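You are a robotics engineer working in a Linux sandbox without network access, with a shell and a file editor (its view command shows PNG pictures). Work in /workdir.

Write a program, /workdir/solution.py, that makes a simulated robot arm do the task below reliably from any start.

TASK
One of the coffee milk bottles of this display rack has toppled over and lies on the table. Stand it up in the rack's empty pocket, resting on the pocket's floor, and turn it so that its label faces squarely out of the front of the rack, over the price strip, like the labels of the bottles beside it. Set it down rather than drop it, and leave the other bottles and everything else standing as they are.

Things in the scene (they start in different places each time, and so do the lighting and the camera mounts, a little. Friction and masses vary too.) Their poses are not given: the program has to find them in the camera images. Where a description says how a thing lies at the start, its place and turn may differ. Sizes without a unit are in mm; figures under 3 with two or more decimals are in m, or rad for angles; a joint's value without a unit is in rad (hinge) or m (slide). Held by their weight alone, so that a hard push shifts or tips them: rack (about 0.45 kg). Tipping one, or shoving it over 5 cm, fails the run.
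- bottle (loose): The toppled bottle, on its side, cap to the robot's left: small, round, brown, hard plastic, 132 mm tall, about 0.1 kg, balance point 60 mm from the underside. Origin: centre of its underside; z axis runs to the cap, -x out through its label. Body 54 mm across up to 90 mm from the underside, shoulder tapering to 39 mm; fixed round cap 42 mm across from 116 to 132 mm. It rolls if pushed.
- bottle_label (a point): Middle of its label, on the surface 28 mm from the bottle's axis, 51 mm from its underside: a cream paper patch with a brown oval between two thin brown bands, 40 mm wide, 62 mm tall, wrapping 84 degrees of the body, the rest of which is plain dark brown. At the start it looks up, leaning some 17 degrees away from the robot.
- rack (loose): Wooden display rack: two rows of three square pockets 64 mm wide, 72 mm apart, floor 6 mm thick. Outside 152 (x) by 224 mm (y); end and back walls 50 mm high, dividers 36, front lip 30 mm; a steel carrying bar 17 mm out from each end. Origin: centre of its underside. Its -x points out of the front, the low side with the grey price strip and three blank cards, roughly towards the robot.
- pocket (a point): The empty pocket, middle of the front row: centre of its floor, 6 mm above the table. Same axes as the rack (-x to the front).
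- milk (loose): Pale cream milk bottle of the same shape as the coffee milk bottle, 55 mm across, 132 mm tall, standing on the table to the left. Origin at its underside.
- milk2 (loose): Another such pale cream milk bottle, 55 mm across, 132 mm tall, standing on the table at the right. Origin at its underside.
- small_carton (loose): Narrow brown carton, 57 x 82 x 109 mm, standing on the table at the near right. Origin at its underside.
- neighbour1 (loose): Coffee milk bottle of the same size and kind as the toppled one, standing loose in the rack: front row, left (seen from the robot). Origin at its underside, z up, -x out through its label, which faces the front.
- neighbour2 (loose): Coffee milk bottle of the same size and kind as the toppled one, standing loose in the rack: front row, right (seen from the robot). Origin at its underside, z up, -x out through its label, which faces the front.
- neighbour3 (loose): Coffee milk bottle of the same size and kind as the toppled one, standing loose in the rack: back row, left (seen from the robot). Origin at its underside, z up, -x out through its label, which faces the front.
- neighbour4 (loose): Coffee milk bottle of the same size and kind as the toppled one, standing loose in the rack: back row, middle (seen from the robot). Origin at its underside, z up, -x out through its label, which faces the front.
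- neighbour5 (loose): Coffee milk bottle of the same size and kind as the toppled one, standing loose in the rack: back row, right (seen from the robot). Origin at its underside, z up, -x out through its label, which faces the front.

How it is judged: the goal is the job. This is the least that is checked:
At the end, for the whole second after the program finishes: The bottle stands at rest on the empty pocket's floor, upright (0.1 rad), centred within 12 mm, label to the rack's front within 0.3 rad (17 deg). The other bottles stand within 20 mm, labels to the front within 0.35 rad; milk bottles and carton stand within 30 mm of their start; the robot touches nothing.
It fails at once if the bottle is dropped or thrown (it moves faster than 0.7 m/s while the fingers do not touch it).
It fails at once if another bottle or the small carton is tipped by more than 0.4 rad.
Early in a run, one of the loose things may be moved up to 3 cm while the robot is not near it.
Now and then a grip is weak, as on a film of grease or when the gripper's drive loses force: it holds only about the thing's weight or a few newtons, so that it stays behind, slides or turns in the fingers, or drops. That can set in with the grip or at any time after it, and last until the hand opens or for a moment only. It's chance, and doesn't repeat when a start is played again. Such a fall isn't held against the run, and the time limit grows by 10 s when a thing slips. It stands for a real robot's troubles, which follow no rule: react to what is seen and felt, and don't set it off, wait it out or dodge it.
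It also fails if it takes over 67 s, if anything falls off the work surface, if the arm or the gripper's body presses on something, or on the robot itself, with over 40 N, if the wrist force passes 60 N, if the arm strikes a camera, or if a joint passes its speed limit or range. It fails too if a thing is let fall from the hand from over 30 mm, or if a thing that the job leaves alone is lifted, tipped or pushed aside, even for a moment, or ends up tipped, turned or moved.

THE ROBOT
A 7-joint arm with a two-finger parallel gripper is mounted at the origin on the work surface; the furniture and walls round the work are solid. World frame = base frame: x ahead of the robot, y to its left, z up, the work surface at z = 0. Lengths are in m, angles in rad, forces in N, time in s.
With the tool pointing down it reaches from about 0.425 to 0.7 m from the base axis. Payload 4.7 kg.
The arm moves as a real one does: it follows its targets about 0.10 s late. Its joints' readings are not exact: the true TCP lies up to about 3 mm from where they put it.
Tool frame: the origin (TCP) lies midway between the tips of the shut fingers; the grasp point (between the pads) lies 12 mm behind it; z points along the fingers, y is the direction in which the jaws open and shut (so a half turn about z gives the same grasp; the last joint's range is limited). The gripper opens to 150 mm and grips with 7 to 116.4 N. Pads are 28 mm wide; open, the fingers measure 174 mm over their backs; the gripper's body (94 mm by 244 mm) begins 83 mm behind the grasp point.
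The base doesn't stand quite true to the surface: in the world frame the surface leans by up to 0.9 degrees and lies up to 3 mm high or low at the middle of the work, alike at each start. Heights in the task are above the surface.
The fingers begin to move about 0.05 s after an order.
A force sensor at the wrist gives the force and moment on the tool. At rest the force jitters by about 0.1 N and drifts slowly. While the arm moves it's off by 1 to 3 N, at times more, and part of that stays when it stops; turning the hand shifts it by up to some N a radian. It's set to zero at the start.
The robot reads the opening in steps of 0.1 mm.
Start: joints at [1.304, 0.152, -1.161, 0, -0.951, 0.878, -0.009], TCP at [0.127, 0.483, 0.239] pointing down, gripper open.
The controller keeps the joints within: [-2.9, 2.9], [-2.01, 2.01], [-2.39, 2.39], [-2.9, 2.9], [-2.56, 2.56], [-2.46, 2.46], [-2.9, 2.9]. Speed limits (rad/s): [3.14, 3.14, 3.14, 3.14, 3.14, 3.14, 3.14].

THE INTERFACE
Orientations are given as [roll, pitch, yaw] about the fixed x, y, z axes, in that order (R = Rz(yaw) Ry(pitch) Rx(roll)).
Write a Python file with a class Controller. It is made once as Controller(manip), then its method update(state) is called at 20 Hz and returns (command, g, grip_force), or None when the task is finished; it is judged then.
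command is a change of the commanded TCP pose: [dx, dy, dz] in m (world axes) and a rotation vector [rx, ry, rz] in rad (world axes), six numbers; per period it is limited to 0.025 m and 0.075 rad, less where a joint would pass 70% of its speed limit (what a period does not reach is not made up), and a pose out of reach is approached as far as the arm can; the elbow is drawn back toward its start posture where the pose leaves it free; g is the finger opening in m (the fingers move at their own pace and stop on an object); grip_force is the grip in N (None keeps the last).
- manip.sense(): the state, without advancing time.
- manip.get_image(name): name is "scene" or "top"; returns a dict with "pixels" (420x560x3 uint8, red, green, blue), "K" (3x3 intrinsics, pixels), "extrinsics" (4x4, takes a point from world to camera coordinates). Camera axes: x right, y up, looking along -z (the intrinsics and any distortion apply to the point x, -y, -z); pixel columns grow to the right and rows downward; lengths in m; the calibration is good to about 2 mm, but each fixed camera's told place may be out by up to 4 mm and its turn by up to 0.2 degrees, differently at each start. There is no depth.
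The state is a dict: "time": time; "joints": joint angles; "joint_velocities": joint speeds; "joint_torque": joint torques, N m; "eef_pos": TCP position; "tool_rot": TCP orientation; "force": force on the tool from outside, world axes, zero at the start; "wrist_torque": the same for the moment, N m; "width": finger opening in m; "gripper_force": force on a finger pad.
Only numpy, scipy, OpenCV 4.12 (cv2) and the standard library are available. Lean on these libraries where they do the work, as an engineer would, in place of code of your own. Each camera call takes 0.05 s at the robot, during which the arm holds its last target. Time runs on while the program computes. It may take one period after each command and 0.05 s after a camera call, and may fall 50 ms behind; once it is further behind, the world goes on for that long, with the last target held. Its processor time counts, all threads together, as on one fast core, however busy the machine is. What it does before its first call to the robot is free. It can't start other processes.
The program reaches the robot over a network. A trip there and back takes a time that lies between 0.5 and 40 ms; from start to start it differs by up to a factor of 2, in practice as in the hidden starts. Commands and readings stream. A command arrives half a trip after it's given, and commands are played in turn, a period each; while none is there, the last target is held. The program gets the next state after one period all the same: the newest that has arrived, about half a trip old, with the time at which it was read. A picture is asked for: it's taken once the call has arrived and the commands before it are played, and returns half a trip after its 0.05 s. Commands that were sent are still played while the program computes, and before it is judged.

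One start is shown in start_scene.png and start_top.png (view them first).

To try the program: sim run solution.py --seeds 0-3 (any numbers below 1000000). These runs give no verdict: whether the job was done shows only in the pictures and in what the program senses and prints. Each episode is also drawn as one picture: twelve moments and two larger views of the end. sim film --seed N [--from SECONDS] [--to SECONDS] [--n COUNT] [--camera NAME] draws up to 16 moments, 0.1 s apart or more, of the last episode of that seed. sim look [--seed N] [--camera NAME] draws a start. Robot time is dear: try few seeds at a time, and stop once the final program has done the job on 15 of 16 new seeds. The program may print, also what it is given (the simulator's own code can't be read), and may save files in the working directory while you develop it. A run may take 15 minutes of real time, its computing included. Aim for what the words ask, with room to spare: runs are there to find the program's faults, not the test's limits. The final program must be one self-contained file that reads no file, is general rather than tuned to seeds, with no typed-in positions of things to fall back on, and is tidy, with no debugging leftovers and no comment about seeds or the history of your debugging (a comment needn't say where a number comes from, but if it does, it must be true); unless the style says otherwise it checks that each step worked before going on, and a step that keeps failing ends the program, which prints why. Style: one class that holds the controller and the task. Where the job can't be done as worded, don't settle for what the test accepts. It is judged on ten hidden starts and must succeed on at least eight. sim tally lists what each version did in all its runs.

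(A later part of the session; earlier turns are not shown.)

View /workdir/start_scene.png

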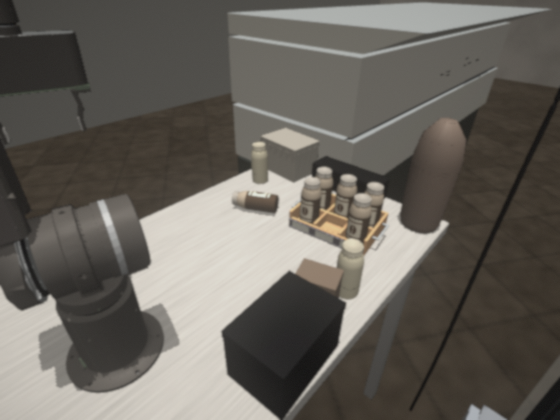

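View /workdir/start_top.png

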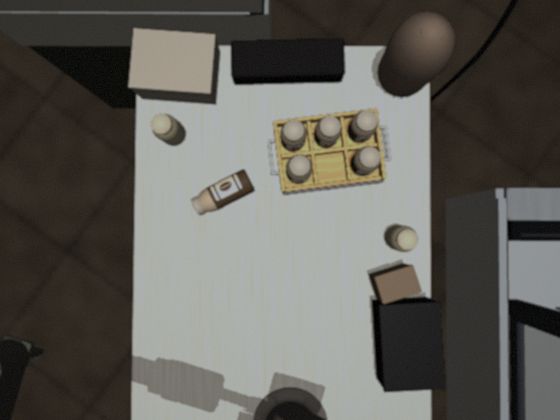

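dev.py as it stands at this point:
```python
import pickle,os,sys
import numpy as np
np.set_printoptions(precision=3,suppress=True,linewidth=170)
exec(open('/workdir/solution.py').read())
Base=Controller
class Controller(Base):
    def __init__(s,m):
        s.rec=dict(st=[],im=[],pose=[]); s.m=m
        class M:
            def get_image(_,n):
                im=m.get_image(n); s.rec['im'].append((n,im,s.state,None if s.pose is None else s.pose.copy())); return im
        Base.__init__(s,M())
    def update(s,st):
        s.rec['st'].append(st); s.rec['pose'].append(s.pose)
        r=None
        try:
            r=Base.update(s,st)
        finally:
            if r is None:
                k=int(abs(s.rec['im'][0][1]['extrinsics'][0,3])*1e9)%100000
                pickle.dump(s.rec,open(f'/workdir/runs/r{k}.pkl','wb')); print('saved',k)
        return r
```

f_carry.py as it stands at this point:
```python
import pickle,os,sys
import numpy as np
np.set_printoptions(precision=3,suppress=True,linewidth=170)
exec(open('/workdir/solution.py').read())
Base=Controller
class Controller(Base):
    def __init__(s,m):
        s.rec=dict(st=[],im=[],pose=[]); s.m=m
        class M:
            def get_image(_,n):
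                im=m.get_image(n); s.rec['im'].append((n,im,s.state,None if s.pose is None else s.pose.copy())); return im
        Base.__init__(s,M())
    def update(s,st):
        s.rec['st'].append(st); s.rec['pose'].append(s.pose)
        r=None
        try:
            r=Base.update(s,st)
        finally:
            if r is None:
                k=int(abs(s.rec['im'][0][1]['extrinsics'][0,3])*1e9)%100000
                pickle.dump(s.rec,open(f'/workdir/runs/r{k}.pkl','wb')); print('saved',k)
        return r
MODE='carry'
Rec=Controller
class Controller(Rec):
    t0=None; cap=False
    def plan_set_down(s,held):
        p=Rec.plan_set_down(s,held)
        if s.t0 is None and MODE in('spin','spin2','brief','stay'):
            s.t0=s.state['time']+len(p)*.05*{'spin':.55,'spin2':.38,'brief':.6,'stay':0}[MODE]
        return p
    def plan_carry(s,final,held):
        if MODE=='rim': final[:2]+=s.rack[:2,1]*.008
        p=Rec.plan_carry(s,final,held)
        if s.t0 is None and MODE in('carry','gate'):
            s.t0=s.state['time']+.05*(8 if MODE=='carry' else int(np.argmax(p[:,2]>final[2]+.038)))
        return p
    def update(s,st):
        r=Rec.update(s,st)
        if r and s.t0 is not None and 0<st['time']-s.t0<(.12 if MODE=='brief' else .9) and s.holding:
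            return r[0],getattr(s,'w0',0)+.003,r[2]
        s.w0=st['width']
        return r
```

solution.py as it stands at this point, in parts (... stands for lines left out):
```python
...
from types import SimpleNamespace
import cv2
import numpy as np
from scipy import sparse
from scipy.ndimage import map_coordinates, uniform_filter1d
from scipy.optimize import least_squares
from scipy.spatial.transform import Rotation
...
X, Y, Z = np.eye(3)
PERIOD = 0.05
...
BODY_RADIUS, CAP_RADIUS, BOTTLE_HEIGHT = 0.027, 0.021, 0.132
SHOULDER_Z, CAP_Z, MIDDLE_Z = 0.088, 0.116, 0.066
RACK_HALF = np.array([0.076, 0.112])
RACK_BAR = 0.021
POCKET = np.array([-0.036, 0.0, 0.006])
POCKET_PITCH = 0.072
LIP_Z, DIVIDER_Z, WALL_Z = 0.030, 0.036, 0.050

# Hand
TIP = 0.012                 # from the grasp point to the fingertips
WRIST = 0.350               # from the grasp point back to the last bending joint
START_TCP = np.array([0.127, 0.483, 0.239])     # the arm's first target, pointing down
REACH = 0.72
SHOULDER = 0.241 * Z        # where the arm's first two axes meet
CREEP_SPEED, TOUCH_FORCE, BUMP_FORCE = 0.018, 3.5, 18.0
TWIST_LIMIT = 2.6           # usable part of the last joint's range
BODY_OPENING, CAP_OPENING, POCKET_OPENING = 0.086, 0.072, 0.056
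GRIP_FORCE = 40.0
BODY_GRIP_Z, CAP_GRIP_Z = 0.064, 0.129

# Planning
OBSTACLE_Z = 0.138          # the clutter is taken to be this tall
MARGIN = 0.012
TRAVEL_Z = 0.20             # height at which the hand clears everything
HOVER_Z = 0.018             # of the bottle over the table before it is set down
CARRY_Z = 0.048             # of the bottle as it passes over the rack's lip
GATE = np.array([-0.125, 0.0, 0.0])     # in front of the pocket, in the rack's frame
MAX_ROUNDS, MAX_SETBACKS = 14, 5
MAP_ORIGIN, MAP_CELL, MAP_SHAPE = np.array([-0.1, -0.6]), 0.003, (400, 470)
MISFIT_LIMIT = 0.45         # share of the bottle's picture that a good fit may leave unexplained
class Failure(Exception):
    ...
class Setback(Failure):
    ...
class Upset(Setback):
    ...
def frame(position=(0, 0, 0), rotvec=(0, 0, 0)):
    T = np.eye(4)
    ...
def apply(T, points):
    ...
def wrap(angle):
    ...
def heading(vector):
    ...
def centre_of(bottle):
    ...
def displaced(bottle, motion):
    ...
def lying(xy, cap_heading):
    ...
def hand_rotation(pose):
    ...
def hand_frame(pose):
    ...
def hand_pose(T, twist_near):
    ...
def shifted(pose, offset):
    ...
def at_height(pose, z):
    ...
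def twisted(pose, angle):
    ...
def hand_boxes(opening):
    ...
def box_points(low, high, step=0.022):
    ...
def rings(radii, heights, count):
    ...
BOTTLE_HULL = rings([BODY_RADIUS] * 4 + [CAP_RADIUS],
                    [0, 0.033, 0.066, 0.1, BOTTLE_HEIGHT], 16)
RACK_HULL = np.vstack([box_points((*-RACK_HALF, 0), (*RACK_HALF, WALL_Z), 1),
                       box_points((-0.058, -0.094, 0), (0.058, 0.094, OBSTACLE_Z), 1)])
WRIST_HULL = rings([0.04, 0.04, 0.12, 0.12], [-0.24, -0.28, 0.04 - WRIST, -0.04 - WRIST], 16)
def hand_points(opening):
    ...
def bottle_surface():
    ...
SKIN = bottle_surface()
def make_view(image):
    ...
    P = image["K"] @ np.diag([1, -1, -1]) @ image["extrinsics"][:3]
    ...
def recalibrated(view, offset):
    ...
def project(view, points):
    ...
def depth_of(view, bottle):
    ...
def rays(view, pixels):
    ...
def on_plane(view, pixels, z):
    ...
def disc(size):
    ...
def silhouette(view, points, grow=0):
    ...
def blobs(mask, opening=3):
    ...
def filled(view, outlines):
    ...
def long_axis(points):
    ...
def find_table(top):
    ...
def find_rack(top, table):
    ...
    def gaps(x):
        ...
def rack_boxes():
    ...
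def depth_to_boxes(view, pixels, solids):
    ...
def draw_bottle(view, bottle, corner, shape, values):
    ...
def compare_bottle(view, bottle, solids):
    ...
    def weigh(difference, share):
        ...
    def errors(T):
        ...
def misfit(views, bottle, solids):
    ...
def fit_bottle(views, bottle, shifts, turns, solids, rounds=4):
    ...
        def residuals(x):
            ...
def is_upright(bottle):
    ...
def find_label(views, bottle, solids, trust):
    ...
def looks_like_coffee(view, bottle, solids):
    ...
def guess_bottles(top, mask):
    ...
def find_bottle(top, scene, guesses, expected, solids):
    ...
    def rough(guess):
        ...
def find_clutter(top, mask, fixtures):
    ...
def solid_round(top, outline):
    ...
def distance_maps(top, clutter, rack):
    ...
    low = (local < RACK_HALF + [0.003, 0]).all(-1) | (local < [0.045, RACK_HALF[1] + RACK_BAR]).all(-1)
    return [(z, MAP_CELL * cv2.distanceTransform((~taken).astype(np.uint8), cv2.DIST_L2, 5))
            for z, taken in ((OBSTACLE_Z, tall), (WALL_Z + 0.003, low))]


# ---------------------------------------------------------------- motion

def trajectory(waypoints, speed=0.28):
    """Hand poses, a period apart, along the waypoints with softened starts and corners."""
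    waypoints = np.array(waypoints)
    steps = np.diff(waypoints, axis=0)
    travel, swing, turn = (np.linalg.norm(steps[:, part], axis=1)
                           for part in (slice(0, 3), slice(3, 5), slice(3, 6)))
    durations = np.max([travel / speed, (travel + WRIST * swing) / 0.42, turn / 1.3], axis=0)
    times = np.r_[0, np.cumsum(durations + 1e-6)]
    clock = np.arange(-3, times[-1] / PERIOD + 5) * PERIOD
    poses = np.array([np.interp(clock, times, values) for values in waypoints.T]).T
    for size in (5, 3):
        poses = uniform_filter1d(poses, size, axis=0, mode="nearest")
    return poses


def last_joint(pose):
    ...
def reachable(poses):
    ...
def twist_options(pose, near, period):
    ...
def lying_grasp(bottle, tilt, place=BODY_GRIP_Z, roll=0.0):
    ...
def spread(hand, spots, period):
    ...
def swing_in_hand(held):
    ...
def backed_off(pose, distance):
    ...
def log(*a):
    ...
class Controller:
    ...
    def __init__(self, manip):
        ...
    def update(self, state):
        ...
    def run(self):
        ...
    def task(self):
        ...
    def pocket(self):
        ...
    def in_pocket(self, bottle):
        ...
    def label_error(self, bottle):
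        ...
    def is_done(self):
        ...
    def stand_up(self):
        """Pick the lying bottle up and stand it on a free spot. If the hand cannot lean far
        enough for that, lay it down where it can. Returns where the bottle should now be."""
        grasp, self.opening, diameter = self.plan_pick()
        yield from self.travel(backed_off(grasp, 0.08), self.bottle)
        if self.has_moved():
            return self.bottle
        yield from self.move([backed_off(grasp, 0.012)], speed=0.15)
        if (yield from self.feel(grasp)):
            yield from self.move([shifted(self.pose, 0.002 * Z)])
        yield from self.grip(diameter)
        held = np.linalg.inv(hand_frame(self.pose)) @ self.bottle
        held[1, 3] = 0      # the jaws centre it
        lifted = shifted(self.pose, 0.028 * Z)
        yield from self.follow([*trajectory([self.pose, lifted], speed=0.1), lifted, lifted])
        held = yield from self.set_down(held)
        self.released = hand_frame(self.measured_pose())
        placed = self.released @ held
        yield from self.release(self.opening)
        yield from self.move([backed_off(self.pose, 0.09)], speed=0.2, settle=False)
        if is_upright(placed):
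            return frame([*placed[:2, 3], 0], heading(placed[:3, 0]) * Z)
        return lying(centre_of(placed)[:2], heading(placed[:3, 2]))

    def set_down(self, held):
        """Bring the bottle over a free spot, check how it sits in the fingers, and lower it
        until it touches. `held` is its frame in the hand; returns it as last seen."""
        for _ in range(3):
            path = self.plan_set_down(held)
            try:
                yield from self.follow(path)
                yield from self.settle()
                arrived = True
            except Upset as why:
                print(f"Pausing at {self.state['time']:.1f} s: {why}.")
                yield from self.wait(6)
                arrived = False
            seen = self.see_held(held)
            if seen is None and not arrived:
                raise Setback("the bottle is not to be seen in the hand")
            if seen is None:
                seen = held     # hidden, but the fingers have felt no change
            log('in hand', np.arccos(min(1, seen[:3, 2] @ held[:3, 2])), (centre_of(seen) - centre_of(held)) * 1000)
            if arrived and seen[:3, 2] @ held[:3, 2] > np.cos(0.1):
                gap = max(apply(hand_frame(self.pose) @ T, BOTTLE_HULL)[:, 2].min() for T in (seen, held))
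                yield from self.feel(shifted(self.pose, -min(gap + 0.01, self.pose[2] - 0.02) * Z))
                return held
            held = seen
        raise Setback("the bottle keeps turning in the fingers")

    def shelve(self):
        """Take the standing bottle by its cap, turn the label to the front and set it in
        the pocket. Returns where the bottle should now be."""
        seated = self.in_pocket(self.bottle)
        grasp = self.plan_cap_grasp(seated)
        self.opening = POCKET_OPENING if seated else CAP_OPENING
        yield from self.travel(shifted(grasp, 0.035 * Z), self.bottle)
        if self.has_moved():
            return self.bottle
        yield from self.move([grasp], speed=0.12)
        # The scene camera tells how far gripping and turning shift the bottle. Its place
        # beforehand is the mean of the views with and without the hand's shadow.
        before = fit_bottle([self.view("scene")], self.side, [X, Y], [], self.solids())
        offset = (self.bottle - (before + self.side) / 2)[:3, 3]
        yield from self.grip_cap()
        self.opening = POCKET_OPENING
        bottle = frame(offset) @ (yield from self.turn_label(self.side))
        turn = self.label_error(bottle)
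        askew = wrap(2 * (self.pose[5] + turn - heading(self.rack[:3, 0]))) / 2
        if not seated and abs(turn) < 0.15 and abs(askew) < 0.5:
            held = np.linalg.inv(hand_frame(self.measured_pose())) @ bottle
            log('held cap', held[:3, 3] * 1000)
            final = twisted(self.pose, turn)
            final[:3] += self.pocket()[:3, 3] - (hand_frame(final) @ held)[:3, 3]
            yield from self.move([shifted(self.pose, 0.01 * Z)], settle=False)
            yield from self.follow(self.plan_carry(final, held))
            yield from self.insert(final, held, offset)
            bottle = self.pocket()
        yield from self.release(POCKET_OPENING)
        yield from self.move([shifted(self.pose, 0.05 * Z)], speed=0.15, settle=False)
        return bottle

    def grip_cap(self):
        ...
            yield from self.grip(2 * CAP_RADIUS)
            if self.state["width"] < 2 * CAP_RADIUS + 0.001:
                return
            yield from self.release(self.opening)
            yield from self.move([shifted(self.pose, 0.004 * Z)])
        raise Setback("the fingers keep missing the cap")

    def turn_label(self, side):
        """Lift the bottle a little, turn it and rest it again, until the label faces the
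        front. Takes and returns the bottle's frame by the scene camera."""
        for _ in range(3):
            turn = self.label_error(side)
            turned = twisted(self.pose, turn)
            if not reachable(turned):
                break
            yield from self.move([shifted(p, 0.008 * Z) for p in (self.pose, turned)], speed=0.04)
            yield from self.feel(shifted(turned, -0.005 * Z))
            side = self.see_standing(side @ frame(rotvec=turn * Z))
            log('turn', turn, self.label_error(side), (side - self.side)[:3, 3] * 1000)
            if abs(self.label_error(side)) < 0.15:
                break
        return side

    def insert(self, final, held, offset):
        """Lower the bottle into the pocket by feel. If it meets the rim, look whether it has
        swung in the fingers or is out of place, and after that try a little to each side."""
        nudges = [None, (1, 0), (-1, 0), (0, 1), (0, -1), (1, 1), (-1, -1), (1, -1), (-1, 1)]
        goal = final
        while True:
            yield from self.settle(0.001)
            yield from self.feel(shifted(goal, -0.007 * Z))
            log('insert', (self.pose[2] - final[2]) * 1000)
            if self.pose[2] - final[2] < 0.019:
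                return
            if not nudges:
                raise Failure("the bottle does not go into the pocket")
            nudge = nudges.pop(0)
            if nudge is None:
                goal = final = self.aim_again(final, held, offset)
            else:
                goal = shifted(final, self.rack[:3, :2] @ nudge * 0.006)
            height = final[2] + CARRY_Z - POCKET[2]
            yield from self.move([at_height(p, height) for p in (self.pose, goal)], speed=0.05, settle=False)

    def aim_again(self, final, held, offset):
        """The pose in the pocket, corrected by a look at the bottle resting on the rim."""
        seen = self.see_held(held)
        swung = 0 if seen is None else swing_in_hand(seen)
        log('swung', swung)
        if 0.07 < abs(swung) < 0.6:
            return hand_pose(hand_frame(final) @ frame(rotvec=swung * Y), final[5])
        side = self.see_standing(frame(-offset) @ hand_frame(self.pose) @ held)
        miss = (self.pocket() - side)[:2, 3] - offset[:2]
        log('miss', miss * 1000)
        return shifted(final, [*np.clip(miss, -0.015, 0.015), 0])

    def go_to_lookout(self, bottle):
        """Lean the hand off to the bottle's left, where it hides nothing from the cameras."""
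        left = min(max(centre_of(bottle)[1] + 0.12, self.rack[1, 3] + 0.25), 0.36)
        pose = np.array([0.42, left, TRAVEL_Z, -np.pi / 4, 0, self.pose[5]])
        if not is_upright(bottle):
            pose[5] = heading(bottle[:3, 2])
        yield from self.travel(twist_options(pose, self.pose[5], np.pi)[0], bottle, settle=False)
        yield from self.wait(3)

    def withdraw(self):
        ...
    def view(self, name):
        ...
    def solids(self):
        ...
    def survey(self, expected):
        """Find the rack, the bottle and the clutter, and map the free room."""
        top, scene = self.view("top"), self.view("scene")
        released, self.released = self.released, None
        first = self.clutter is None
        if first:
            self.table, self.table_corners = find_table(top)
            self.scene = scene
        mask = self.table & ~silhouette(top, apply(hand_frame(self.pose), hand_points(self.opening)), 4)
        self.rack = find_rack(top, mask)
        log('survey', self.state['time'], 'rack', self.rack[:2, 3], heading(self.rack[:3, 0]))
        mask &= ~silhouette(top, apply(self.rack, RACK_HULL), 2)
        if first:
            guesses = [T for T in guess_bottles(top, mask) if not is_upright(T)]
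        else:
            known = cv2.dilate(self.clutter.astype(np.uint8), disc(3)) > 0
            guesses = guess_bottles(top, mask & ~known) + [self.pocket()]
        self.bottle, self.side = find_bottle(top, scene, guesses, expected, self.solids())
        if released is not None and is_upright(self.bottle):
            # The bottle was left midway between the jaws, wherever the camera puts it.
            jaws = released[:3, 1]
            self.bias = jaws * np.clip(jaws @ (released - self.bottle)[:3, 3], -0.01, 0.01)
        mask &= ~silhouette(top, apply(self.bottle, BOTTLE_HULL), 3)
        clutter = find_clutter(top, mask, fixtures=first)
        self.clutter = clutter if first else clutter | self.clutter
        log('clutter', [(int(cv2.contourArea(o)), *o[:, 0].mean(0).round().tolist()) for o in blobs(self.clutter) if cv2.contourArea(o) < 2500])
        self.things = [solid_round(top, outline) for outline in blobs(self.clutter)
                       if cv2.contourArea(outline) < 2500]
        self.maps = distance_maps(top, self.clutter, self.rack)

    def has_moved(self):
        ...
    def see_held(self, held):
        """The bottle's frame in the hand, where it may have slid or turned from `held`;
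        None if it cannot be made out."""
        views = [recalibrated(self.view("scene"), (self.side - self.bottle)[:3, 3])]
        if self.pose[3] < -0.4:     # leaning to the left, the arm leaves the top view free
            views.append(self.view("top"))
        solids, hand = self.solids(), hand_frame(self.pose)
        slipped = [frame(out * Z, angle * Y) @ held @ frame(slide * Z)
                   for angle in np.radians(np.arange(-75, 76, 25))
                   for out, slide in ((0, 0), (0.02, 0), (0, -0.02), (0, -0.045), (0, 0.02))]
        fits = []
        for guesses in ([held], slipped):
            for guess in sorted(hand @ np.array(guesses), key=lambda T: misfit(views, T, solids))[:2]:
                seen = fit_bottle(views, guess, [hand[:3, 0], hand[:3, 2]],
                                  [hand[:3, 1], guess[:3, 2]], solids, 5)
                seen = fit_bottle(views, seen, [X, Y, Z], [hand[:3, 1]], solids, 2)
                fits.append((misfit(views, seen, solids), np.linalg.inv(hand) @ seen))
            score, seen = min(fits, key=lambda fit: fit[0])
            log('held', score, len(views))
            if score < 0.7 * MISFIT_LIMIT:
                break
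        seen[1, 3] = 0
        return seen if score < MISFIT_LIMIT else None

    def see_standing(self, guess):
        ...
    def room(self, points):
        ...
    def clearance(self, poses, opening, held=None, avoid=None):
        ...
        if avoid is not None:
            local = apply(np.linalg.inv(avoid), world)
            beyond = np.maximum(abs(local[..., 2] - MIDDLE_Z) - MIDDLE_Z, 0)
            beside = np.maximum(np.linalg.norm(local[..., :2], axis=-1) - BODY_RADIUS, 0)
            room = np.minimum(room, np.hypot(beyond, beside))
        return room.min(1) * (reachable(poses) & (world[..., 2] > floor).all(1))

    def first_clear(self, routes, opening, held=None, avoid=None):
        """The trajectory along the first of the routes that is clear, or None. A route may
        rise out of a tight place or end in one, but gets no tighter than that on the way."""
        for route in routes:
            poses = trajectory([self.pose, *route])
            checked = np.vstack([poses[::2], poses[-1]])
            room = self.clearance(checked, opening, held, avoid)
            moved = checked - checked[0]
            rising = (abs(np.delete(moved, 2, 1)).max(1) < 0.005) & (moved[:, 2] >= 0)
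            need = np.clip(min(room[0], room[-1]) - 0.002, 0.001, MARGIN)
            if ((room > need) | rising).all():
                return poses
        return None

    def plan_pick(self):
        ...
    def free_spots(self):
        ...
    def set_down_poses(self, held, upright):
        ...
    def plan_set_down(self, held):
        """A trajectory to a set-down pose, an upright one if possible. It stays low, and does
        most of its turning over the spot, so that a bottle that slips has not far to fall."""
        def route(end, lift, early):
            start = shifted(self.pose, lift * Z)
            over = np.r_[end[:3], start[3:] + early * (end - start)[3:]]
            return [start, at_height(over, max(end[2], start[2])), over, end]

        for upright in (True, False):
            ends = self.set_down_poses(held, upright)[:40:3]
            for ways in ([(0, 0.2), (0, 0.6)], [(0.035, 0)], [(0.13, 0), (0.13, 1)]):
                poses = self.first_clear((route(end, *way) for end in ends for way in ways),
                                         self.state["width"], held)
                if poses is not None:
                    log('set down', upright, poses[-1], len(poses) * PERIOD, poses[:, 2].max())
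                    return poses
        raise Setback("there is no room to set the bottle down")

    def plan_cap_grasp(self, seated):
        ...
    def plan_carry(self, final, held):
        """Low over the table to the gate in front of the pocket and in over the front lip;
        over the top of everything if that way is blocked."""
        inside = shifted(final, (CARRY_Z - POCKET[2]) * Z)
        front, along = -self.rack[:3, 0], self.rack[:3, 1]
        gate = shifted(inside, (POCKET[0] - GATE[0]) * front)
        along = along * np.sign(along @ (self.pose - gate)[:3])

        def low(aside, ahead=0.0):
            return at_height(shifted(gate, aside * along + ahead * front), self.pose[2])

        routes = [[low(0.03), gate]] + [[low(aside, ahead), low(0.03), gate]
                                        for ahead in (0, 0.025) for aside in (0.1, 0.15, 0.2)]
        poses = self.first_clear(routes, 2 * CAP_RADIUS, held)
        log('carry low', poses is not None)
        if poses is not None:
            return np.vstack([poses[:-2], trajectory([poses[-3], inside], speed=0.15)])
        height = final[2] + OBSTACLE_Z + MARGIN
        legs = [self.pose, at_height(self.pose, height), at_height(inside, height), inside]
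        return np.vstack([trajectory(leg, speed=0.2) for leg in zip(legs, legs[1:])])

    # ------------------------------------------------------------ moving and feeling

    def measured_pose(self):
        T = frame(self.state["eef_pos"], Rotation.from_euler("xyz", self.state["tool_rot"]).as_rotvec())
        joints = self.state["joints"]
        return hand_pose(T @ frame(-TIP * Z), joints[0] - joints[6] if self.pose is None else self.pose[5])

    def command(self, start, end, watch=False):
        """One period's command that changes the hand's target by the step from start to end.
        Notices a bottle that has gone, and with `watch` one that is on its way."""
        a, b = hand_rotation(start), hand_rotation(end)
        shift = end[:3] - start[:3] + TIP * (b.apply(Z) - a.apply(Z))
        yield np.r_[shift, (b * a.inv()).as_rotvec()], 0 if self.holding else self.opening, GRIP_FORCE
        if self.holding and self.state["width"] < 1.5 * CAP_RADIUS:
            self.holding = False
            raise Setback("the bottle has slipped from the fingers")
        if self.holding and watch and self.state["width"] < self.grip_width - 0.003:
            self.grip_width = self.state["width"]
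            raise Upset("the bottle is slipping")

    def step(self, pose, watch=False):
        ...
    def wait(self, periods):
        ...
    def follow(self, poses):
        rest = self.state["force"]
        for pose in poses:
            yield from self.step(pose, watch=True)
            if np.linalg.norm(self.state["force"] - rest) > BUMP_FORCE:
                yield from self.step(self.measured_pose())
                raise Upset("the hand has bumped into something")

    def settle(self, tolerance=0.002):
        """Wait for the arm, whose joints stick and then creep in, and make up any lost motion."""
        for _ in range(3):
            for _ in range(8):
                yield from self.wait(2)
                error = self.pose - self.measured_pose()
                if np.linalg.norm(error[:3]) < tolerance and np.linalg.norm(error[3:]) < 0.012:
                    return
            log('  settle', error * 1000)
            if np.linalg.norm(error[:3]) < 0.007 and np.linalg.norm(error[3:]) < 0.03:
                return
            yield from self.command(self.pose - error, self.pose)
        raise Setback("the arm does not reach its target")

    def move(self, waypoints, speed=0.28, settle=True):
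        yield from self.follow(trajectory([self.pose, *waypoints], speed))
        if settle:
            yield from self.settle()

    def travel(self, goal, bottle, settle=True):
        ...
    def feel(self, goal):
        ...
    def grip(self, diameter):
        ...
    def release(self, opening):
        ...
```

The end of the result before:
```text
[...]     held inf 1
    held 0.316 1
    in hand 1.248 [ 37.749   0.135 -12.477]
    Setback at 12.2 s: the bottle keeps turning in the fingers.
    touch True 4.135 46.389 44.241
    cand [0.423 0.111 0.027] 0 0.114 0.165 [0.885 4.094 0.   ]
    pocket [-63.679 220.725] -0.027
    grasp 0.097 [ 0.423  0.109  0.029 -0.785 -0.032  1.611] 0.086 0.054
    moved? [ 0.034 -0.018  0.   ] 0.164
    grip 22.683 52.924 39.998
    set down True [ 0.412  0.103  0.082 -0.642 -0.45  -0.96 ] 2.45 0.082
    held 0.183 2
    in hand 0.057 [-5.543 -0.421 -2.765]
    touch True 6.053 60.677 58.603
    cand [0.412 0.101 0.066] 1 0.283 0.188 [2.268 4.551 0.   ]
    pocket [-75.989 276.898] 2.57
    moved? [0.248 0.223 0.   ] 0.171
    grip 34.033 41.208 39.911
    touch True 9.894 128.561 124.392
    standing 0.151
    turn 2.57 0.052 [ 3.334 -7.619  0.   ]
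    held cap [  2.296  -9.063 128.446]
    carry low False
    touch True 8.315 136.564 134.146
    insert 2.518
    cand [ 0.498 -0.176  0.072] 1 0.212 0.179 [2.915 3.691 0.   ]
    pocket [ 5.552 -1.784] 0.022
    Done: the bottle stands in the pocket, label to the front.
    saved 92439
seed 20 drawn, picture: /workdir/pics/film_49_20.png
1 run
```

```bash
cd /workdir; python3 - <<'E'
import pickle,numpy as np
for k,a,b in((55827,10.0,12.5),(81655,32.6,41),(688,17.5,24),(42651,33,35),(63406,20.3,23)):
    r=pickle.load(open(f'runs/r{k}.pkl','rb'));print(k)
    S=[s for s in r['st'] if a<s['time']<b]
    print(' '.join('%.1f:%.1f/%.0f/%.0f/%.0f'%(s['time'],s['width']*1000,s['gripper_force'],s['force'][2],s['eef_pos'][2]*1000+12) for s in S[::2]))
E
sim film --seed 15 --from 16.5 --to 24 --n 12
```

View /workdir/pics/film_47_16.png

```text
55827
10.0:69.1/0/-1/31 10.1:59.2/0/0/31 10.2:53.1/40/-0/31 10.3:53.1/40/-1/31 10.4:52.5/40/-1/32 10.5:52.5/40/-1/32 10.6:52.5/40/-2/32 10.7:52.5/40/-3/36 10.8:52.5/40/-1/46 10.9:52.5/40/-1/54 11.0:52.5/40/-0/58 11.1:52.5/40/-1/59 11.2:52.5/40/-1/59 11.3:52.5/40/-1/60 11.4:52.5/40/-2/62 11.5:52.5/40/-1/68 11.6:52.5/40/0/74 11.7:52.5/40/-1/81 11.8:52.5/40/-2/86 11.9:52.5/40/-1/89 12.0:52.5/40/-3/90 12.1:52.5/40/-1/89 12.2:52.5/40/-1/89 12.3:52.5/40/-2/89 12.4:52.5/40/-2/89
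81655
32.6:55.1/0/0/127 32.7:45.1/0/0/127 32.8:41.2/40/0/127 32.9:41.2/40/0/127 33.0:41.7/9/0/127 33.1:41.7/8/1/127 33.2:41.7/8/0/127 33.3:41.7/8/-0/127 33.4:41.7/8/-1/128 33.5:41.7/8/-1/129 33.6:41.7/8/-1/130 33.7:41.7/8/-0/130 33.8:41.7/8/0/130 33.9:41.7/8/-0/130 34.0:41.7/8/-1/130 34.1:41.7/8/-1/130 34.2:41.6/8/-1/131 34.3:41.6/8/-0/133 34.4:41.5/8/-0/134 34.5:41.5/8/-1/134 34.6:41.5/8/-1/135 34.7:41.5/8/-0/135 34.8:41.5/8/-0/135 34.9:41.5/8/-1/135 35.0:41.5/8/-1/135 35.1:41.5/8/-1/135 35.2:41.5/8/-1/135 35.3:41.5/8/2/135 35.4:41.6/8/0/132 35.5:41.7/8/1/130 35.6:41.7/8/1/127 35.7:41.8/8/1/124 35.8:41.8/8/0/122 35.9:41.8/8/1/122 36.2:41.8/8/1/122 36.3:41.8/8/1/122 36.4:41.8/8/0/122 36.5:41.7/8/-1/122 36.6:41.7/8/-1/124 36.7:41.7/8/0/125 36.8:41.7/8/-1/125 36.9:41.7/8/-1/125 37.0:41.7/8/-1/125 37.1:41.7/8/-0/127 37.2:41.7/8/-0/128 37.3:41.7/8/-1/129 37.4:41.7/8/-1/130 37.5:41.7/8/-1/130 37.6:41.7/8/-1/130 37.7:41.7/8/-1/130 37.8:41.7/8/-1/130 37.9:41.7/8/-1/130 38.0:41.7/8/-0/130 38.1:41.7/8/2/130 38.2:41.7/8/-0/127 38.3:41.7/8/1/125 38.4:41.8/8/1/122 38.5:41.8/8/3/119 38.6:42.2/8/3/118 38.7:42.2/8/4/118 39.0:42.2/8/5/118 39.1:42.2/8/4/118 39.2:42.2/8/3/118 39.3:41.8/8/0/121 39.4:41.7/8/0/124 39.5:41.7/8/-0/125 39.6:41.7/8/-1/127 39.7:41.7/8/-3/130 39.8:41.6/8/-1/132 39.9:41.6/8/-0/133 40.0:41.7/8/1/133 40.1:41.7/8/1/133 40.2:41.8/8/-2/130 40.3:41.6/8/-3/134 40.4:26.6/0/-1/145 40.5:14.3/0/2/156 40.6:33.4/0/-0/157 40.7:51.8/0/0/156 40.8:55.4/0/-0/156 40.9:56.0/0/-2/157
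688
17.5:55.1/0/0/129 17.6:45.1/0/0/129 17.7:40.7/40/-0/129 17.8:40.7/40/-0/129 17.9:40.7/40/0/129 18.0:40.7/40/0/129 18.1:40.7/40/0/129 18.2:40.7/40/-1/129 18.3:40.7/40/-2/129 18.4:40.7/40/-1/131 18.5:40.7/40/-2/131 18.6:40.7/40/-1/131 18.7:40.7/40/-1/132 18.8:40.7/40/-1/133 18.9:40.7/40/-1/135 19.0:40.7/40/-1/135 19.1:40.7/40/-1/135 19.2:40.7/40/-1/136 19.3:40.7/40/0/136 19.4:40.7/40/-1/133 19.5:40.7/40/-1/131 19.6:40.7/40/-1/129 19.7:40.7/40/13/128 19.8:40.7/40/13/128 20.1:40.7/40/13/128 20.2:40.7/40/13/128 20.3:40.7/40/12/128 20.4:40.7/40/3/128 20.5:40.7/40/-1/129 20.6:40.7/40/1/131 20.7:40.7/40/-1/132 20.8:40.7/40/-0/132 20.9:40.7/40/-1/132 21.0:40.7/40/-1/134 21.1:40.7/40/-1/134 21.2:40.7/40/-1/135 21.3:40.7/40/-1/136 21.4:40.7/40/-1/136 21.5:40.7/40/-1/136 21.6:40.7/40/0/136 21.7:40.7/40/-1/133 21.8:40.7/40/-1/131 21.9:40.7/40/3/128 22.0:40.7/40/15/128 22.1:40.7/40/15/128 22.4:40.7/40/15/128 22.5:40.7/40/15/128 22.6:40.7/40/4/128 22.7:40.7/40/-2/130 22.8:40.7/40/-0/134 22.9:40.7/40/-1/135 23.0:40.7/40/-0/137 23.1:40.7/40/-0/138 23.2:40.7/40/-1/138 23.3:40.7/40/-4/138 23.4:40.7/40/-1/140 23.5:40.7/40/-2/140 23.6:40.7/40/-0/140 23.7:40.7/40/-1/144 23.8:40.7/40/-1/155 23.9:40.7/40/-1/167 24.0:40.7/40/1/174
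42651
33.0:69.1/0/0/32 33.1:59.2/0/0/32 33.2:52.9/40/-0/32 33.3:52.9/40/-0/32 33.4:53.0/6/0/32 33.5:53.0/5/-0/32 33.6:52.6/40/-3/35 33.7:52.6/40/-0/45 33.8:52.6/40/1/57 33.9:52.6/40/0/69 34.0:52.6/40/-2/78 34.1:52.6/40/1/84 34.2:52.6/40/1/86 34.3:52.6/40/-1/86 34.4:52.6/40/-1/86 34.5:52.6/40/-2/86 34.6:52.6/40/-1/87 34.7:52.6/40/0/87 34.8:52.6/40/-2/87 34.9:52.6/40/-0/87
63406
20.3:50.2/0/0/129 20.4:41.2/40/0/129 20.5:41.1/40/0/129 20.6:41.1/40/3/129 20.7:41.1/40/3/129 20.8:41.1/40/3/129 20.9:41.1/40/2/129 21.0:41.1/40/0/129 21.1:41.1/40/-1/130 21.2:41.1/40/-1/131 21.3:41.1/40/-1/131 21.4:41.1/40/-0/131 21.5:41.1/40/-1/131 21.6:41.1/40/-1/131 21.7:41.1/40/-2/131 21.8:41.1/40/-1/133 21.9:41.1/40/-1/134 22.0:41.1/40/-1/135 22.1:41.1/40/-1/136 22.2:41.1/40/-1/136 22.3:41.1/40/-1/136 22.4:41.1/40/-0/136 22.5:41.1/40/-1/134 22.6:41.1/40/-1/131 22.7:41.5/18/-0/129 22.8:41.5/18/2/127 22.9:41.6/18/2/124
picture: /workdir/pics/part_2_15.png
```

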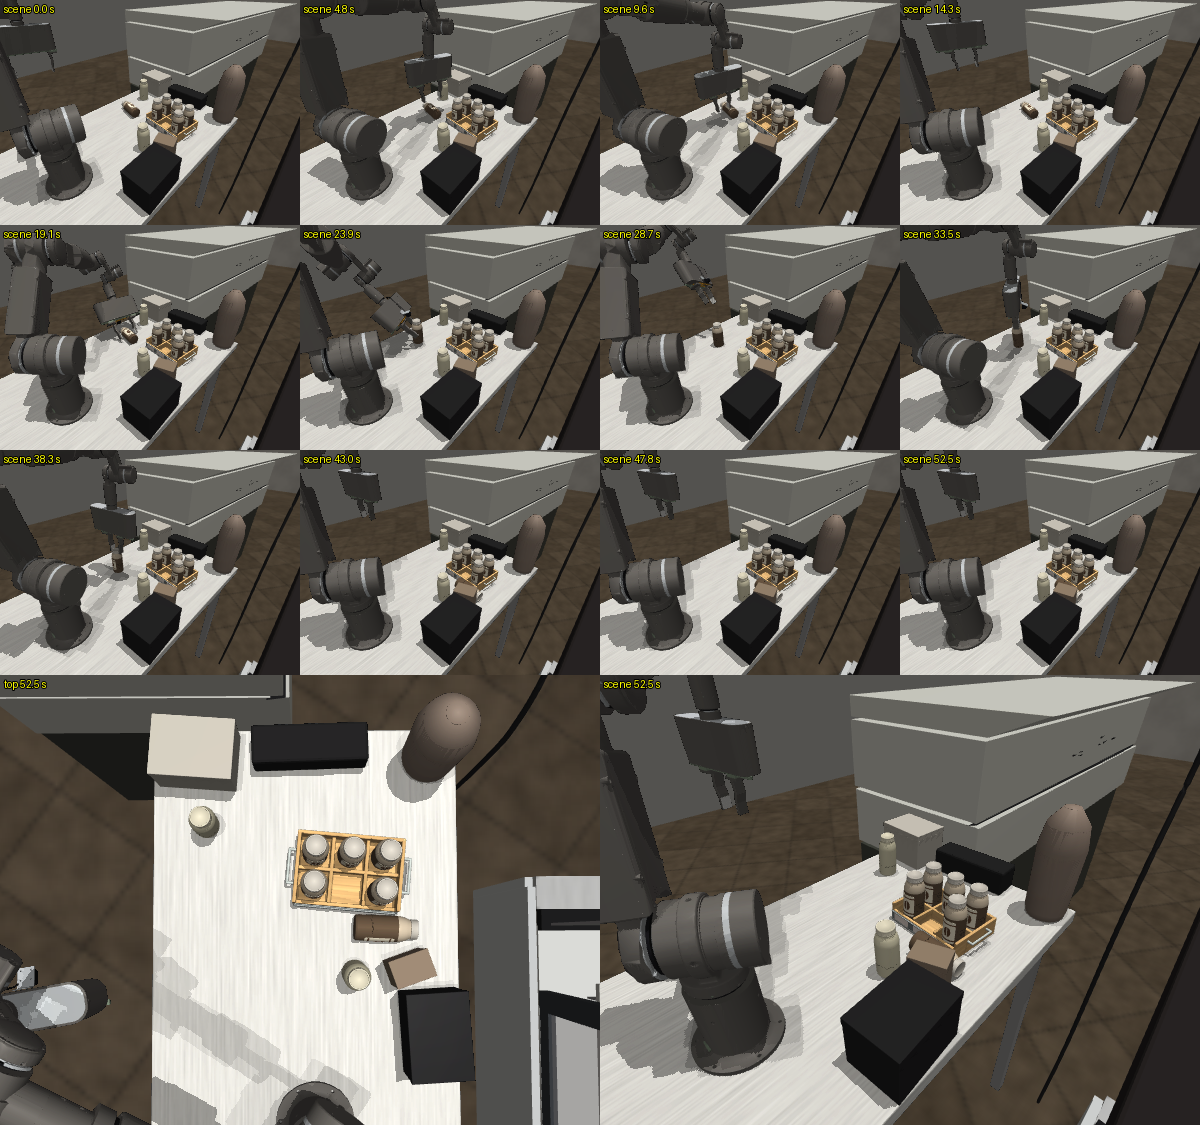

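```bash
cd /workdir; python3 - <<'E'
s=open('solution.py').read()
def rep(a,b,n=1):
    global s
    assert s.count(a)>=1,a
    s=s.replace(a,b)
def between(a,b,new):
    global s
    i=s.index(a);j=s.index(b,i);s=s[:i]+new+s[j:]
between("    def command(self","    def settle(",'''    def grip_is_weak(self):
        return self.holding and self.state["gripper_force"] < 0.7 * GRIP_FORCE

    def command(self, start, end):
        """One period's command that changes the hand's target by the step from start to end."""
        a, b = hand_rotation(start), hand_rotation(end)
        shift = end[:3] - start[:3] + TIP * (b.apply(Z) - a.apply(Z))
        yield np.r_[shift, (b * a.inv()).as_rotvec()], 0 if self.holding else self.opening, GRIP_FORCE
        if self.holding and self.state["width"] < 1.5 * CAP_RADIUS:
            self.holding = False
            raise Setback("the bottle has slipped from the fingers")

    def step(self, pose):
        start, self.pose = self.pose, pose
        yield from self.command(start, pose)

    def wait(self, periods):
        for _ in range(periods):
            yield from self.step(self.pose)

    def follow(self, poses, firm=False):
        """Go through the poses. Stops on a bump, if the opening tells that the bottle is on
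        its way out, and with `firm` also if the grip loses its force."""
        rest = self.state["force"]
        for pose in poses:
            yield from self.step(pose)
            if np.linalg.norm(self.state["force"] - rest) > BUMP_FORCE:
                for back in np.linspace(self.pose, self.measured_pose(), 4)[1:]:
                    yield from self.step(back)
                raise Upset("the hand has bumped into something")
            if self.holding and self.state["width"] < self.grip_width - 0.003:
                self.grip_width = self.state["width"]
                raise Upset("the bottle is slipping")
            if firm and self.grip_is_weak():
                raise Upset("the grip has lost its force")

''')
rep("speed=0.1), lifted, lifted])","speed=0.1), lifted, lifted], firm=True)")
between("    def set_down(self","    def shelve",'''    def set_down(self, held):
        """Bring the bottle over a free spot and lower it until it touches; if it is to stand,
        first see that it is upright. `held` is its frame in the hand, returned as last seen."""
        for _ in range(3):
            path, upright = self.plan_set_down(held)
            try:
                yield from self.follow(path, firm=not upright)
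                yield from self.settle()
                arrived = True
            except Upset:
                if not upright:
                    raise
                yield from self.wait(6)
                arrived = False
            seen = self.see_held(held) if upright else held
            if seen is None and not arrived:
                raise Setback("the bottle is not to be seen in the hand")
            if seen is None:
                seen = held     # hidden, but the fingers have felt no change
            log('in hand', arrived, np.arccos(min(1, seen[:3, 2] @ held[:3, 2])), (centre_of(seen) - centre_of(held)) * 1000)
            if arrived and seen[:3, 2] @ held[:3, 2] > np.cos(0.1):
                gap = max(apply(hand_frame(self.pose) @ T, BOTTLE_HULL)[:, 2].min() for T in (seen, held))
                yield from self.feel(shifted(self.pose, -min(gap + 0.01, self.pose[2] - 0.02) * Z))
                return held
            held = seen
        raise Setback("the bottle keeps turning in the fingers")

''')
rep("poses[:, 2].max())\n                    return poses\n","poses[:, 2].max())\n                    return poses, upright\n")
rep('''"""A trajectory to a set-down pose, an upright one if possible. It stays low, and does
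        most of its turning over the spot, so that a bottle that slips has not far to fall."""''','''"""A trajectory to a set-down pose, an upright one if possible, and which kind it is.
        It keeps low, and does most of its turning over the spot, away from other things."""''')
rep('''        return seen if score < MISFIT_LIMIT else None''','''        return seen if score < 0.7 * MISFIT_LIMIT else None''')
rep('''            if score < 0.7 * MISFIT_LIMIT:
                break
        seen[1, 3] = 0
        return seen if score < 0.7 * MISFIT_LIMIT else None''','''            if score < 0.75 * MISFIT_LIMIT:
                seen[1, 3] = 0      # the jaws centre it
                return seen
        return None''')
between("        bottle = frame(offset) @ (yield from self.turn_label","            held = np.linalg.inv(hand_frame(self.measured",'''        side, firm = yield from self.turn_label(self.side)
        bottle = frame(offset) @ side
        turn = self.label_error(bottle)
        askew = wrap(2 * (self.pose[5] + turn - heading(self.rack[:3, 0]))) / 2
        if firm and not seated and abs(turn) < 0.15 and abs(askew) < 0.5:
''')
between("            yield from self.move([shifted(self.pose, 0.01 * Z)], settle=False)","            yield from self.insert",'''            yield from self.follow(trajectory([self.pose, shifted(self.pose, 0.01 * Z)]), firm=True)
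            path = self.plan_carry(final, held)
            rise = np.argmax(path[:, 2] > self.pose[2] + 0.005)
            yield from self.follow(path[:rise], firm=True)
            yield from self.follow(path[rise:])     # from here on the pocket is the nearest rest
''')
between("    def turn_label","    def insert(",'''    def turn_label(self, side):
        """Lift the bottle a little, turn it and rest it again, until the label faces the
        front. Returns its frame by the scene camera, and whether the grip has held firm."""
        height = self.measured_pose()[2]
        for _ in range(3):
            turn = self.label_error(side)
            turned = twisted(self.pose, turn)
            if not reachable(turned):
                break
            yield from self.move([shifted(p, 0.008 * Z) for p in (self.pose, turned)], speed=0.04)
            touched = yield from self.feel(at_height(turned, height - 0.004))
            side = self.see_standing(side @ frame(rotvec=turn * Z))
            log('turn', turn, self.label_error(side), (side - self.side)[:3, 3] * 1000, (self.measured_pose()[2] - height) * 1000)
            if not touched or abs(self.measured_pose()[2] - height) > 0.003 or self.grip_is_weak():
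                print(f"The grip on the cap gives at {self.state['time']:.1f} s; taking a new one.")
                return side, False
            if abs(self.label_error(side)) < 0.15:
                break
        return side, True

''')
rep("nudges = [None, (1, 0)","nudges = [None, None, (1, 0)")
rep("goal = final = self.aim_again(final, held, offset)","final, held = self.aim_again(final, held, offset)\n                goal = final")
between("    def aim_again","    def go_to_lookout",'''    def aim_again(self, final, held, offset):
        """The pose in the pocket and the bottle's frame in the hand, corrected by a look at
        the bottle as it rests on the rim: for its swing if it has swung, else for its place."""
        seen = self.see_held(held)
        swung = 0 if seen is None else swing_in_hand(seen) - swing_in_hand(held)
        log('swung', swung)
        if 0.07 < abs(swung) < 0.6:
            swing = frame(rotvec=swung * Y)
            return hand_pose(hand_frame(final) @ swing, final[5]), np.linalg.inv(swing) @ held
        side = self.see_standing(frame(-offset) @ hand_frame(self.pose) @ held)
        miss = (self.pocket() - side)[:2, 3] - offset[:2]
        log('miss', miss * 1000)
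        return shifted(final, [*np.clip(miss, -0.015, 0.015), 0]), held

''')
rep("def first_clear(self, routes, opening, held=None, avoid=None):","def first_clear(self, routes, opening, held=None, avoid=None, speed=SPEED):")
rep("poses = trajectory([self.pose, *route])","poses = trajectory([self.pose, *route], speed)")
rep("self.first_clear(routes, 2 * CAP_RADIUS, held)","self.first_clear(routes, 2 * CAP_RADIUS, held, speed=CARRY_SPEED)")
rep('self.state["width"], held)','self.state["width"], held, speed=CARRY_SPEED)')
rep("trajectory(leg, speed=0.2)","trajectory(leg, CARRY_SPEED)")
s=s.replace("speed=0.28","speed=SPEED")
rep("CREEP_SPEED, TOUCH_FORCE, BUMP_FORCE = 0.018, 3.5, 18.0","SPEED, CARRY_SPEED, CREEP_SPEED = 0.28, 0.18, 0.018\nTOUCH_FORCE, BUMP_FORCE = 3.5, 20.0")
rep('''            self.bias = jaws * np.clip(jaws @ (released - self.bottle)[:3, 3], -0.01, 0.01)
''','''            gap = jaws @ (released - self.bottle)[:3, 3]
            log('bias', gap * 1000)
            self.bias = jaws * np.clip(gap, -0.007, 0.007)
''')
open('solution.py','w').write(s)
# sign check of the swing correction
exec(s)
P=np.array([.5,0,.13,0,0,.2]);H=hand_frame(P);held=np.linalg.inv(H)@frame([.5,0,0]);seen=frame(rotvec=.2*Y)@held
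sw=swing_in_hand(seen)-swing_in_hand(held);S=frame(rotvec=sw*Y)
print(sw,(H@S@seen)[:3,2:].T.round(3),np.allclose(np.linalg.inv(S)@held,seen))
E
sed -i 's/p=Rec.plan_set_down(s,held)/q=Rec.plan_set_down(s,held);p=q[0]/; 0,/        return p$/s//        return q/' f_*.py
sim run dev.py --seeds 21-28 > o.txt; grep -v -e clutter -e coffee -e "rack \[" -e "touch" -e cand -e drawn -e printed -e "^    held [0-9]" o.txt
```

```text
-0.19999999999999998 [[ 0.  -0.   1. ]
 [ 0.5  0.  -0. ]] True
seed 21: ran (44.48 s, 3.46 s of it while the program computed)
  peaks (forces smoothed over 0.04 s; joint_speed as a share of its limit): {'wrist_N': 15.18, 'joint_speed': 0.44}
    pocket [-88.443 119.73 ] 2.548
    grasp 0.082 [ 0.438  0.197  0.029 -0.736 -0.274  1.927] 0.086 0.054
    moved? [ 2.161 -2.661  0.   ] 0.741
    pocket [-66.743  99.024] 2.548
    grasp 0.053 [ 0.454  0.172  0.029 -0.736 -0.275  1.928] 0.086 0.054
    moved? [-0.024  0.042  0.   ] 0.19
    grip 10.7 52.823 39.933
    Setback at 10.8 s: the grip has lost its force.
    pocket [-65.5    97.945] 2.545
    grasp 0.052 [ 0.455  0.17   0.029 -0.735 -0.277  1.931] 0.086 0.054
    moved? [-1.26  -0.331  0.   ] 0.196
    grip 20.525 52.823 39.928
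    set down True [ 0.364  0.165  0.082 -0.641 -0.449 -0.96 ] 2.75 0.082
    in hand True 0.051 [ 3.414  0.042 -1.919]
    bias -9.501
    pocket [-183.262  131.192] 0.308
    moved? [0.853 0.51  0.   ] 0.155
    grip 31.925 41.107 39.984
    standing 0.123
    turn 0.308 -0.082 [1.777 1.05  0.   ] -0.152
    held cap [ -4.162   5.287 128.537]
    carry low True
    insert 2.043
    pocket [ 0.721 -2.96 ] 0.048
    Done: the bottle stands in the pocket, label to the front.
    saved 89287
seed 22: ran (48.58 s, 3.41 s of it while the program computed)
  peaks (forces smoothed over 0.04 s; joint_speed as a share of its limit): {'wrist_N': 13.03, 'joint_speed': 0.47}
    pocket [ 78.461 179.195] -2.939
    grasp 0.059 [0.527 0.115 0.029 0.    0.    1.657] 0.086 0.054
    moved? [11.246  3.824  0.   ] 0.7
    pocket [ 92.335 163.97 ] -2.941
    grasp 0.047 [0.544 0.105 0.029 0.    0.    1.658] 0.086 0.054
    moved? [1.56  1.036 0.   ] 0.416
    grip 11.925 53.126 39.999
    set down False [0.43  0.131 0.047 0.001 0.    1.658] 1.15 0.057
    in hand True 0.0 [0. 0. 0.]
    pocket [ -7.686 221.615] -2.934
    grasp 0.07 [ 0.432  0.131  0.029 -0.783 -0.063  1.65 ] 0.086 0.054
    moved? [-0.204 -0.268  0.   ] 0.295
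    grip 22.55 53.126 39.972
    set down True [ 0.429  0.135  0.082 -0.644 -0.451 -0.96 ] 2.45 0.082
    in hand True 0.037 [-1.944 -0.073 -0.345]
    bias -2.918
    pocket [  7.265 288.27 ] 1.016
    moved? [-0.016 -0.167  0.   ] 0.218
    grip 33.625 41.107 40.0
    standing 0.189
    turn 1.016 -0.1 [-0.238 -3.175  0.   ] -0.111
    held cap [  2.606  -2.523 128.591]
    carry low False
    insert 2.535
    pocket [ 1.428 -2.165] 0.086
    Done: the bottle stands in the pocket, label to the front.
    saved 19637
seed 23: ran (54.79 s, 3.03 s of it while the program computed)
  peaks (forces smoothed over 0.04 s; joint_speed as a share of its limit): {'wrist_N': 15.46, 'joint_speed': 0.44}
    pocket [-24.1   275.367] 2.677
    grasp 0.022 [0.573 0.174 0.029 0.682 0.15  1.788] 0.086 0.054
    moved? [0.039 0.042 0.   ] 0.317
    grip 8.717 53.227 39.708
    set down False [0.378 0.129 0.047 0.659 0.24  1.92 ] 1.7 0.057
    in hand True 0.0 [0. 0. 0.]
    pocket [-198.745  190.137] 2.538
    grasp 0.171 [ 0.367  0.163  0.029 -0.735 -0.278  1.933] 0.086 0.054
    moved? [-0.251 -1.237  0.   ] 0.207
    grip 20.7 53.126 39.979
    set down True [ 0.387  0.097  0.082 -0.645 -0.452 -0.96 ] 2.65 0.082
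    in hand True 0.022 [-7.258 -0.057 -3.02 ]
    bias -4.123
    pocket [-192.982  184.917] 0.389
    moved? [ 0.077 -0.114  0.   ] 0.17
    grip 32.442 41.814 2.851
    standing 0.182
    turn 0.389 0.013 [-3.381 -2.403  0.   ] -5.721
    The grip on the cap gives at 34.7 s; taking a new one.
    pocket [-196.835  181.174] 0.015
    moved? [ 0.078 -0.562  0.   ] 0.178
    grip 40.967 41.107 39.982
    standing 0.184
    turn 0.015 -0.019 [ 0.941 -1.428  0.   ] -0.109
    held cap [ -1.379   0.413 128.65 ]
    carry low False
    insert 2.314
    pocket [-0.641 -0.009] 0.024
    Done: the bottle stands in the pocket, label to the front.
    saved 60873
seed 24: ran (51.48 s, 3.41 s of it while the program computed)
  peaks (forces smoothed over 0.04 s; joint_speed as a share of its limit): {'wrist_N': 13.17, 'joint_speed': 0.46}
    pocket [ 38.617 132.46 ] -3.08
    grasp 0.027 [ 0.475  0.199  0.032 -0.01  -0.2    1.519] 0.086 0.054
    moved? [-0.853 -1.233  0.   ] 0.316
    grip 8.192 52.419 40.003
    set down False [ 0.331  0.224  0.05  -0.001 -0.     1.92 ] 1.45 0.06
    in hand True 0.0 [0. 0. 0.]
    pocket [-83.13 160.88] 2.813
    grasp 0.097 [ 0.328  0.223  0.029 -0.739 -0.265  1.915] 0.086 0.054
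    moved? [-0.48  -0.272  0.   ] 0.304
    grip 19.542 53.126 39.934
    set down True [ 0.342  0.207  0.082 -0.641 -0.449 -0.96 ] 2.65 0.082
    in hand True 0.044 [ 7.906 -0.013 -0.453]
    bias -4.148
    pocket [-89.95  212.962] 0.607
    moved? [1.245 2.189 0.   ] 0.184
    grip 30.575 41.107 39.987
    standing 0.163
    turn 0.607 -0.045 [4.097 7.312 0.   ] 3.009
    The grip on the cap gives at 32.7 s; taking a new one.
    pocket [-87.172 219.027] -0.01
    moved? [1.304 2.466 0.   ] 0.201
    grip 39.083 41.107 39.956
    standing 0.17
    turn -0.01 -0.079 [2.27  4.879 0.   ] -0.239
    held cap [ -2.664   4.832 128.271]
    carry low True
    insert 2.301
    pocket [ 0.994 -3.578] 0.056
    Done: the bottle stands in the pocket, label to the front.
    saved 66812
seed 25: ran (65.82 s, 4.13 s of it while the program computed)
  peaks (forces smoothed over 0.04 s; joint_speed as a share of its limit): {'wrist_N': 18.11, 'joint_speed': 0.44}
    pocket [-28.069 262.754] -2.657
    grasp 0.051 [ 0.536  0.18   0.029  0.    -0.    -2.131] 0.086 0.054
    moved? [10.342  5.689  0.   ] 1.221
    pocket [-11.365 251.577] -2.65
    grasp 0.053 [ 0.551  0.167  0.029  0.    -0.    -2.136] 0.086 0.054
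    moved? [2.14 2.24 0.  ] 0.213
    grip 16.533 53.227 40.118
    Setback at 16.6 s: the grip has lost its force.
    pocket [-12.582 251.98 ] -2.636
    grasp 0.054 [ 0.552  0.167  0.029  0.    -0.    -2.156] 0.086 0.054
    moved? [1.863 1.98  0.   ] 0.22
    grip 27.75 53.227 39.879
    set down False [ 0.406  0.124  0.047 -0.     0.    -1.745] 1.6 0.057
    in hand True 0.0 [0. 0. 0.]
    pocket [-128.025  189.869] -3.064
    grasp 0.069 [ 0.407  0.124  0.029 -0.774  0.131 -1.738] 0.086 0.054
    moved? [-0.36  -0.755  0.   ] 0.204
    grip 38.975 53.126 39.998
    set down True [ 0.406  0.128  0.082 -0.776  0.137  1.396] 2.85 0.082
    in hand True 0.077 [ 1.477  0.911 -2.289]
    bias -0.561
    pocket [-123.657  255.509] 1.394
    moved? [0.586 0.641 0.   ] 0.187
    grip 52.033 41.107 39.984
    standing 0.127
    turn 1.394 -0.072 [-0.998 -3.397  0.   ] -0.155
    held cap [  3.919  -4.754 128.059]
    carry low True
    insert 2.568
    pocket [3.482 0.561] 0.015
    Done: the bottle stands in the pocket, label to the front.
    saved 58913
seed 26: ran (48.76 s, 3.7 s of it while the program computed)
  peaks (forces smoothed over 0.04 s; joint_speed as a share of its limit): {'wrist_N': 14.9, 'joint_speed': 0.5}
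    pocket [-72.778 240.584] -2.935
    grasp 0.059 [0.466 0.199 0.029 0.    0.    1.223] 0.086 0.054
    moved? [16.152 11.085  0.   ] 0.371
    pocket [-55.41  254.481] -2.937
    grasp 0.041 [0.485 0.21  0.029 0.    0.    1.224] 0.086 0.054
    moved? [1.592 1.549 0.   ] 0.341
    grip 12.075 53.126 39.983
    set down False [ 0.374  0.139  0.047  0.002 -0.     1.396] 1.3 0.057
    in hand True 0.0 [0. 0. 0.]
    pocket [-144.494  168.552] -3.104
    grasp 0.067 [ 0.374  0.14   0.029 -0.773  0.14   1.391] 0.086 0.054
    moved? [-0.006  0.02   0.   ] 0.183
    grip 22.858 53.126 39.99
    set down True [ 0.373  0.143  0.082 -0.645 -0.452 -0.96 ] 2.3 0.082
    in hand True 0.041 [ 5.308 -0.163 -1.823]
    bias -2.256
    pocket [-143.326  239.353] 0.5
    moved? [ 0.657 -0.016  0.   ] 0.157
    grip 34.033 41.107 40.002
    standing 0.144
    turn 0.5 -0.069 [2.348 1.022 0.   ] -0.136
    held cap [ -2.001   1.874 128.587]
    carry low False
    insert 2.664
    pocket [-0.329 -2.95 ] 0.027
    Done: the bottle stands in the pocket, label to the front.
    saved 58755
seed 27: ran (40.08 s, 2.62 s of it while the program computed)
  peaks (forces smoothed over 0.04 s; joint_speed as a share of its limit): {'wrist_N': 15.29, 'joint_speed': 0.44}
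    pocket [-148.554  188.26 ] 2.772
    grasp 0.157 [ 0.426  0.242  0.029 -0.755 -0.215  1.848] 0.086 0.054
    moved? [-0.112 -0.113  0.   ] 0.206
    grip 7.217 53.126 39.99
    set down True [ 0.381  0.12   0.082 -0.641 -0.449 -0.96 ] 2.9 0.082
    in hand True 0.053 [-7.122 -0.123 -2.057]
    bias -4.057
    pocket [-198.082  121.628] 0.509
    moved? [0.97  0.559 0.   ] 0.175
    grip 19.15 41.107 40.001
    standing 0.128
    turn 0.509 -0.053 [-1.206 -3.189  0.   ] 3.474
    The grip on the cap gives at 21.2 s; taking a new one.
    pocket [-198.72   118.785] -0.046
    moved? [-0.506 -0.576  0.   ] 0.157
    grip 27.6 41.107 39.982
    standing 0.159
    turn -0.046 -0.027 [ 0.957 -0.57   0.   ] -0.115
    held cap [ -2.144   1.31  128.616]
    carry low True
    insert 1.833
    pocket [ 0.292 -0.504] 0.095
    Done: the bottle stands in the pocket, label to the front.
    saved 26557
seed 28: ran (45.2 s, 3.21 s of it while the program computed)
  peaks (forces smoothed over 0.04 s; joint_speed as a share of its limit): {'wrist_N': 8.57, 'joint_speed': 0.52}
    pocket [-51.193 187.861] 2.997
    grasp 0.031 [ 0.491  0.142  0.029 -0.606  0.074  1.45 ] 0.086 0.054
    moved? [-2.918  0.604  0.   ] 1.193
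    pocket [-72.721 195.944] 2.984
    grasp 0.025 [ 0.473  0.155  0.029 -0.607  0.072  1.453] 0.086 0.054
    moved? [-0.047 -0.184  0.   ] 0.275
    grip 10.367 53.227 39.991
    Setback at 10.4 s: the grip has lost its force.
    pocket [-73.74  197.519] 2.991
    grasp 0.024 [ 0.472  0.157  0.029 -0.607  0.07   1.455] 0.086 0.054
    moved? [-0.372  0.109  0.   ] 0.268
    grip 19.6 53.227 39.995
    set down True [ 0.477  0.149  0.082 -0.783 -0.548 -0.96 ] 2.35 0.082
    in hand True 0.047 [ 5.159  0.06  -1.276]
    bias -5.633
    pocket [-76.261 261.171] 0.348
    moved? [1.028 0.962 0.   ] 0.201
    grip 30.55 41.107 39.998
    standing 0.194
    turn 0.348 -0.04 [2.215 1.705 0.   ] -0.108
    held cap [ -3.307   4.513 128.588]
    carry low False
    insert 2.371
    pocket [ 0.947 -1.428] 0.048
    Done: the bottle stands in the pocket, label to the front.
    saved 58897
8 run
```

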